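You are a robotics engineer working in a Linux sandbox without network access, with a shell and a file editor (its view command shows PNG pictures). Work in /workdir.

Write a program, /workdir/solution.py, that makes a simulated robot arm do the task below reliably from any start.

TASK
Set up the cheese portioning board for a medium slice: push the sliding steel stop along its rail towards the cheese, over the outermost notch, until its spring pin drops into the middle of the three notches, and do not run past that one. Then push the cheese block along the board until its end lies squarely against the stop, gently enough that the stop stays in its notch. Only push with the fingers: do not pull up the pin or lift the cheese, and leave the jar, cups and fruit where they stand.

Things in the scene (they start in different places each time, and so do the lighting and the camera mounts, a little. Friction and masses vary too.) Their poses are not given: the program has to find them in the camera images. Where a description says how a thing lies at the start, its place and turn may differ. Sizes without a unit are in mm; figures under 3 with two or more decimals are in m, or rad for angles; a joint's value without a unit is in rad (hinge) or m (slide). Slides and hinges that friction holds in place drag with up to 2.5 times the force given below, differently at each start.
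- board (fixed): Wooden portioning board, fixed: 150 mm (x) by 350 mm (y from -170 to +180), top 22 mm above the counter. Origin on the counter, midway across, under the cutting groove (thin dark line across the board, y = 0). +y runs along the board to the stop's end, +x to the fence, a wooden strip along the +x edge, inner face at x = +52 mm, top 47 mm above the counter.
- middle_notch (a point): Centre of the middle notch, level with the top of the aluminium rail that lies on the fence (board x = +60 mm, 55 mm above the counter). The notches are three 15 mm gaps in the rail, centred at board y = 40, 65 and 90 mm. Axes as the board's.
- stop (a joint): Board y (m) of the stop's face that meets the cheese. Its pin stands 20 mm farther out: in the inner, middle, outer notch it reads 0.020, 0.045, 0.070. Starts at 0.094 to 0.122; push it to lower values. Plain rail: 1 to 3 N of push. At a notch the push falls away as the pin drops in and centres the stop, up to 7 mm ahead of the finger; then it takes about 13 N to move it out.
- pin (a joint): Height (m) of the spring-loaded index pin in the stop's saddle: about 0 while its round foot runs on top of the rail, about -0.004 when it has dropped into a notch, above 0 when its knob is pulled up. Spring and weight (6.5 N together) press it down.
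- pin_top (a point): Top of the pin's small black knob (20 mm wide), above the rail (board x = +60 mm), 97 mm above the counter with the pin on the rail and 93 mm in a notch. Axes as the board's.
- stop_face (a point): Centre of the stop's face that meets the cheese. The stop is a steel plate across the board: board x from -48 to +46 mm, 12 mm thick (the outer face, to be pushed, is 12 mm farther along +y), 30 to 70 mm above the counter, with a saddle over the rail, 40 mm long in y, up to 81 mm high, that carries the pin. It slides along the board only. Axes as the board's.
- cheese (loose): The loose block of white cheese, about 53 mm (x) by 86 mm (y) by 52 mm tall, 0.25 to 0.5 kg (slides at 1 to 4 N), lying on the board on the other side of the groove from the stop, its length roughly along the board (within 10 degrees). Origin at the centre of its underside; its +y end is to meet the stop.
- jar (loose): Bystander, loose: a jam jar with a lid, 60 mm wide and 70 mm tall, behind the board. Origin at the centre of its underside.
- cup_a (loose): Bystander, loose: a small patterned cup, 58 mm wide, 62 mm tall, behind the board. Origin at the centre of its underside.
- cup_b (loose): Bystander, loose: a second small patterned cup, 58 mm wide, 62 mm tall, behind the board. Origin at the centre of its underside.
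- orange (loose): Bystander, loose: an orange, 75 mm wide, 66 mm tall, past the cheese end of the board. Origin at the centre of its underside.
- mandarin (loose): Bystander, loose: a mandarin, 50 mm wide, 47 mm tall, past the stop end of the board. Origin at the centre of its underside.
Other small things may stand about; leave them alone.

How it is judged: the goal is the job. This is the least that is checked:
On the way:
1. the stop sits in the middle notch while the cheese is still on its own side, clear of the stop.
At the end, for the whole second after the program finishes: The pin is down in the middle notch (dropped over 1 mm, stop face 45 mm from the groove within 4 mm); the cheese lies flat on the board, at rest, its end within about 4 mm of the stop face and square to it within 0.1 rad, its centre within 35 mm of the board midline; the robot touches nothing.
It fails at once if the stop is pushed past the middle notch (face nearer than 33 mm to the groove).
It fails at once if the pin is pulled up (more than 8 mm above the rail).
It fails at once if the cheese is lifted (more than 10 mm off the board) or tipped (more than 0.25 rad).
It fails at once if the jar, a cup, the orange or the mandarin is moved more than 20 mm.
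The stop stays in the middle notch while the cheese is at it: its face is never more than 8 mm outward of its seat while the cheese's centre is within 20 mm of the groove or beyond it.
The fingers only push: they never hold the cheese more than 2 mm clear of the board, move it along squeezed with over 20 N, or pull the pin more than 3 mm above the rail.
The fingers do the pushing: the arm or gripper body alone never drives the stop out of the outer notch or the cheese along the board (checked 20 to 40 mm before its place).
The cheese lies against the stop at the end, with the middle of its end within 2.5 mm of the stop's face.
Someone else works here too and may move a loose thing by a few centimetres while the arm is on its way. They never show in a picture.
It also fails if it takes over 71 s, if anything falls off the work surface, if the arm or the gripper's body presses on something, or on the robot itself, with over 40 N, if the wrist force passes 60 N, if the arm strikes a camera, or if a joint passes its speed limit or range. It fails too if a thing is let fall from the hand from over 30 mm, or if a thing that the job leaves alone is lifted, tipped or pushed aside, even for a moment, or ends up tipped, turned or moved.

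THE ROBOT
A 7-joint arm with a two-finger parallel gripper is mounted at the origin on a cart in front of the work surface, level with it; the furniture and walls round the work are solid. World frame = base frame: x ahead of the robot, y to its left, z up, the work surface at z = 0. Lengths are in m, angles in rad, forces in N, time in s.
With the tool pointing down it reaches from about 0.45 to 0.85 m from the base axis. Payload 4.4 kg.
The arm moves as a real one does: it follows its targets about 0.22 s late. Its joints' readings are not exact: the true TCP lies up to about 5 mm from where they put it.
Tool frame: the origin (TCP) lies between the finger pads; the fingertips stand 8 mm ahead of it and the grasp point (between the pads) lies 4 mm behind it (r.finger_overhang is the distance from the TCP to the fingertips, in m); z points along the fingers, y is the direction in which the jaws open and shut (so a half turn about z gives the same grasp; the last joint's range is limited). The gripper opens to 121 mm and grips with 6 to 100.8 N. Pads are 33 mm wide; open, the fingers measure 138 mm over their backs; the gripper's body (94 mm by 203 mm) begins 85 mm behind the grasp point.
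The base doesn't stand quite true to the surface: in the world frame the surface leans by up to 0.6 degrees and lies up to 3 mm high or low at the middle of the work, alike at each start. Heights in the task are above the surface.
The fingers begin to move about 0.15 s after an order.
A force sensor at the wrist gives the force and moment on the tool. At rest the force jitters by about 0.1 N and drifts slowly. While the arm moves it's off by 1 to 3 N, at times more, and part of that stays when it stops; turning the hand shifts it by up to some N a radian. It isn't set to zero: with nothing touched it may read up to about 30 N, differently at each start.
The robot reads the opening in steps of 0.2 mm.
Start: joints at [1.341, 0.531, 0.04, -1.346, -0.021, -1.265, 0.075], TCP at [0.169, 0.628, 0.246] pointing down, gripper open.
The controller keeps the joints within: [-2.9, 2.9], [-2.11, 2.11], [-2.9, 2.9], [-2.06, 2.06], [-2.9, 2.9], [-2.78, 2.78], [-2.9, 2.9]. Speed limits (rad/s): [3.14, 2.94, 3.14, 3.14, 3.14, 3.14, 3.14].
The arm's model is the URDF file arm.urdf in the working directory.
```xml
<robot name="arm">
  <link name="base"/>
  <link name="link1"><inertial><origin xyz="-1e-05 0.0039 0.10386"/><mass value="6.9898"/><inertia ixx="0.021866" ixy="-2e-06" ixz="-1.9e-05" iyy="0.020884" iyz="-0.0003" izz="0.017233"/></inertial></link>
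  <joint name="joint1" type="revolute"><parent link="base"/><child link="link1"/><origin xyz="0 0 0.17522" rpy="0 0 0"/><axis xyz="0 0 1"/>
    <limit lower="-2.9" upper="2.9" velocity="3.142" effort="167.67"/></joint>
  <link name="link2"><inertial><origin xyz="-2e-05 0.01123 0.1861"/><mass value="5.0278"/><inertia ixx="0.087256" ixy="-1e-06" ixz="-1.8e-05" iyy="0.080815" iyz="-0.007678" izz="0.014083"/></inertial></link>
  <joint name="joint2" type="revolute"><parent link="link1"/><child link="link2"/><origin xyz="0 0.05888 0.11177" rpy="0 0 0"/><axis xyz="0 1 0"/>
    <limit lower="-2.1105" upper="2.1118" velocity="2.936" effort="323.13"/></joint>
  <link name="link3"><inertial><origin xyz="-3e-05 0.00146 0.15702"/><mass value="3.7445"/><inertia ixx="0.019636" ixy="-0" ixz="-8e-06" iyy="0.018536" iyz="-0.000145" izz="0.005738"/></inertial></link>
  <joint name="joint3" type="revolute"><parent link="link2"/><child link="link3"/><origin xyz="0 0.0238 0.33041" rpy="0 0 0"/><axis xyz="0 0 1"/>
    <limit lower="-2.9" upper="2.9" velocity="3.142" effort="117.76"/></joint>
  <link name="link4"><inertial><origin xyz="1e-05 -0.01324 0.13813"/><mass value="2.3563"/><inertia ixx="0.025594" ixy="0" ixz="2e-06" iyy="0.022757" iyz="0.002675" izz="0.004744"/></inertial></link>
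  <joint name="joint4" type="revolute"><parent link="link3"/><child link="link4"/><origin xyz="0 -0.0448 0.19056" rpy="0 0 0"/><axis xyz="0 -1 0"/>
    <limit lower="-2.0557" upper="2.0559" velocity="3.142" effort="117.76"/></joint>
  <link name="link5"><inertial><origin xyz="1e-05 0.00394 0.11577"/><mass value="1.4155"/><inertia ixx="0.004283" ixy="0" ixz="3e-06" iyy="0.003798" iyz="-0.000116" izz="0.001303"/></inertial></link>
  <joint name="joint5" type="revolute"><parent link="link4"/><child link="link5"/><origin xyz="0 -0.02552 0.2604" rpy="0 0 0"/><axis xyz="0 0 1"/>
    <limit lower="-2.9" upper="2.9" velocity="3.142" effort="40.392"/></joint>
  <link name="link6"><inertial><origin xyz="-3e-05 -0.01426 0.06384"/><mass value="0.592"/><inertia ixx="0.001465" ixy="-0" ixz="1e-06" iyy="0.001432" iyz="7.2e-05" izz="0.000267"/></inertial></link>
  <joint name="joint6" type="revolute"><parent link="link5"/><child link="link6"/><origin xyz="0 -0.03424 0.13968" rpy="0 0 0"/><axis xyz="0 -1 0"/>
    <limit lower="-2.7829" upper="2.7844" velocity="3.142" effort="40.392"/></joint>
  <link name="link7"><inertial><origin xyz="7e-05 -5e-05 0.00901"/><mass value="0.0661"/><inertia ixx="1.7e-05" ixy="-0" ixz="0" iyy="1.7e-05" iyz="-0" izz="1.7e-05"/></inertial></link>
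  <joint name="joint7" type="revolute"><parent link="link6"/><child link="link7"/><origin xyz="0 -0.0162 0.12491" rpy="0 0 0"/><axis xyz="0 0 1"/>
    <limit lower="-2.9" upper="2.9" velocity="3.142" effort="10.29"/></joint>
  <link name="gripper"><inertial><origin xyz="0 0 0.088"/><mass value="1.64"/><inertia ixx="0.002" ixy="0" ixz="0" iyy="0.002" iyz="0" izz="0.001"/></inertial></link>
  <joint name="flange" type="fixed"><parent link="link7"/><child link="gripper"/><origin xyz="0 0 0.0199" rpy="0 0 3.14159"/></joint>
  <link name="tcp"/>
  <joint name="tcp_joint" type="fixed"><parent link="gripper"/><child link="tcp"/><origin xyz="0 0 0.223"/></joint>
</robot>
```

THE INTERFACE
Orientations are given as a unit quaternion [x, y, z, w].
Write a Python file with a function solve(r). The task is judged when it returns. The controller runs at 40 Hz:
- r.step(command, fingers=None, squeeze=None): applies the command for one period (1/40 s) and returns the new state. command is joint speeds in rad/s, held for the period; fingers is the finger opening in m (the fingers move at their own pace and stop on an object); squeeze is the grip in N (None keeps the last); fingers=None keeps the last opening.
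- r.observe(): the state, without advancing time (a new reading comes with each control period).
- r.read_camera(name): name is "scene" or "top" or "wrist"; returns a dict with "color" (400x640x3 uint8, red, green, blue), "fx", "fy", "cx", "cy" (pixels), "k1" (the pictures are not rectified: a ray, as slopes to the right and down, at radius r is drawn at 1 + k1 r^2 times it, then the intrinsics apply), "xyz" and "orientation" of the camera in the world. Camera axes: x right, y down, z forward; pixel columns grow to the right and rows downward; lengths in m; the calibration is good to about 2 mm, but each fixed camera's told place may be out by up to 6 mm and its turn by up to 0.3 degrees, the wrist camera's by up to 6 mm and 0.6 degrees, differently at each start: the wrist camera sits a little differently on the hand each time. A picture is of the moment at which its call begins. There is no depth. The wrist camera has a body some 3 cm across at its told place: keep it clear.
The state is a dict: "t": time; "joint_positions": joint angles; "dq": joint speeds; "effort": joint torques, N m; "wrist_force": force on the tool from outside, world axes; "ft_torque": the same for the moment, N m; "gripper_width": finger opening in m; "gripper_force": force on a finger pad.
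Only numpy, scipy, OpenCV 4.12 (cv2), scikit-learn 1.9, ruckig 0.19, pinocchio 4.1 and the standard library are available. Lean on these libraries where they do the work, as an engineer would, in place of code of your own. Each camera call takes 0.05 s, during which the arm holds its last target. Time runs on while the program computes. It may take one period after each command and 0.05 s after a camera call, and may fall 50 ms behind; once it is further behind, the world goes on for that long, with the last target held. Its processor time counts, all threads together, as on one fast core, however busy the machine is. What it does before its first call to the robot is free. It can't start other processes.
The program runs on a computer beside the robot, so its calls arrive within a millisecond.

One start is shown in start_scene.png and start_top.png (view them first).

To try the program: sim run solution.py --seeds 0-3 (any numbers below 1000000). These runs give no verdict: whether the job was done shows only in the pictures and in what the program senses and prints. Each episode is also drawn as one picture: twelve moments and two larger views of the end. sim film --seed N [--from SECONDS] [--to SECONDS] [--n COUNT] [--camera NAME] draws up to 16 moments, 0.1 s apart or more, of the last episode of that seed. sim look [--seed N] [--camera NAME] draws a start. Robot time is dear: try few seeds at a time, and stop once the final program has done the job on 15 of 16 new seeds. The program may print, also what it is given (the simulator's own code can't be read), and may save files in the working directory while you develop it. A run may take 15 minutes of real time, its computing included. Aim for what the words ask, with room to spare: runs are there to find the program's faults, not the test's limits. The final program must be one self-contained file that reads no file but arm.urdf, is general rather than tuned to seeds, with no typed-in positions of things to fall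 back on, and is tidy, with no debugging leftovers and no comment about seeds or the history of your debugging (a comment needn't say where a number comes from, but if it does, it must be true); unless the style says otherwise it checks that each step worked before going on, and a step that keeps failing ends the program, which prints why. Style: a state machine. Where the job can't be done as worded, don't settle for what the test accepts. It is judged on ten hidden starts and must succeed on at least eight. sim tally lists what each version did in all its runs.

View /workdir/start_scene.png

View /workdir/start_top.png

```bash
cd /workdir; ls -la; sim --help; cat arm.urdf | head -5; nproc; python -V
```

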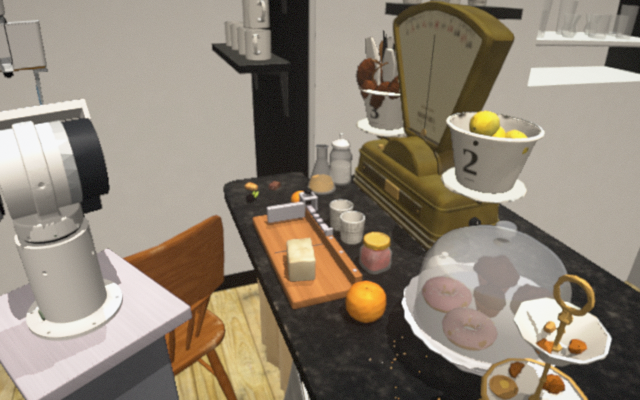

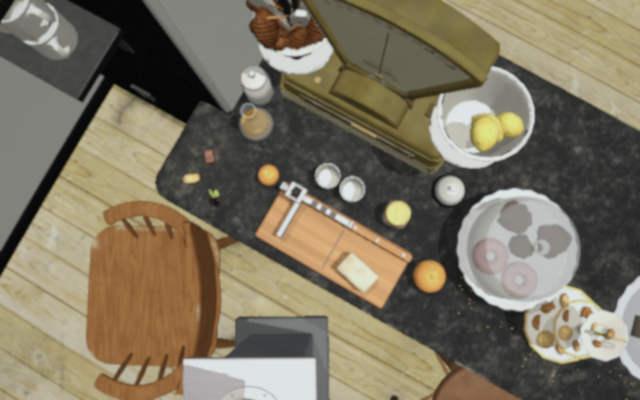

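```text
total 744
drwxr-xr-x  3 agent agent   4096 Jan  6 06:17 .
drwxr-xr-x 23 root  root    4096 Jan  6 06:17 ..
-rw-r--r--  1 agent agent   3484 Jan  1  1970 arm.urdf
drwxr-xr-x  2 agent agent   4096 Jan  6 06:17 pics
-rw-r--r--  1 agent agent 407785 Jan  1  1970 start_scene.png
-rw-r--r--  1 agent agent 332629 Jan  1  1970 start_top.png
usage: sim [-h] {run,look,film,tally} ...

positional arguments:
  {run,look,film,tally}

options:
  -h, --help            show this help message and exit
<robot name="arm">
  <link name="base"/>
  <link name="link1"><inertial><origin xyz="-1e-05 0.0039 0.10386"/><mass value="6.9898"/><inertia ixx="0.021866" ixy="-2e-06" ixz="-1.9e-05" iyy="0.020884" iyz="-0.0003" izz="0.017233"/></inertial></link>
  <joint name="joint1" type="revolute"><parent link="base"/><child link="link1"/><origin xyz="0 0 0.17522" rpy="0 0 0"/><axis xyz="0 0 1"/>
    <limit lower="-2.9" upper="2.9" velocity="3.142" effort="167.67"/></joint>
4
Python 3.13.15
```

```bash
cd /workdir; for c in run look film tally; do sim $c --help; done; ls pics; sim look --seed 1; sim look --seed 2 --camera top; sim look --seed 2 --camera wrist; ls pics
```

```text
usage: sim run [-h] [--seeds SEEDS] [--film] program

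positional arguments:
  program

options:
  -h, --help     show this help message and exit
  --seeds SEEDS
  --film
usage: sim look [-h] [--seed SEED] [--camera CAMERA]

options:
  -h, --help       show this help message and exit
  --seed SEED
  --camera CAMERA
usage: sim film [-h] [--seed SEED] [--from START] [--to STOP] [--n N]
                [--camera CAMERA]

options:
  -h, --help       show this help message and exit
  --seed SEED
  --from START
  --to STOP
  --n N
  --camera CAMERA
usage: sim tally [-h] [program]

positional arguments:
  program

options:
  -h, --help  show this help message and exit
picture: /workdir/pics/look_1.png
picture: /workdir/pics/look_2.png
picture: /workdir/pics/look_3.png
look_1.png
look_2.png
look_3.png
```

View /workdir/pics/look_1.png

View /workdir/pics/look_2.png

View /workdir/pics/look_3.png

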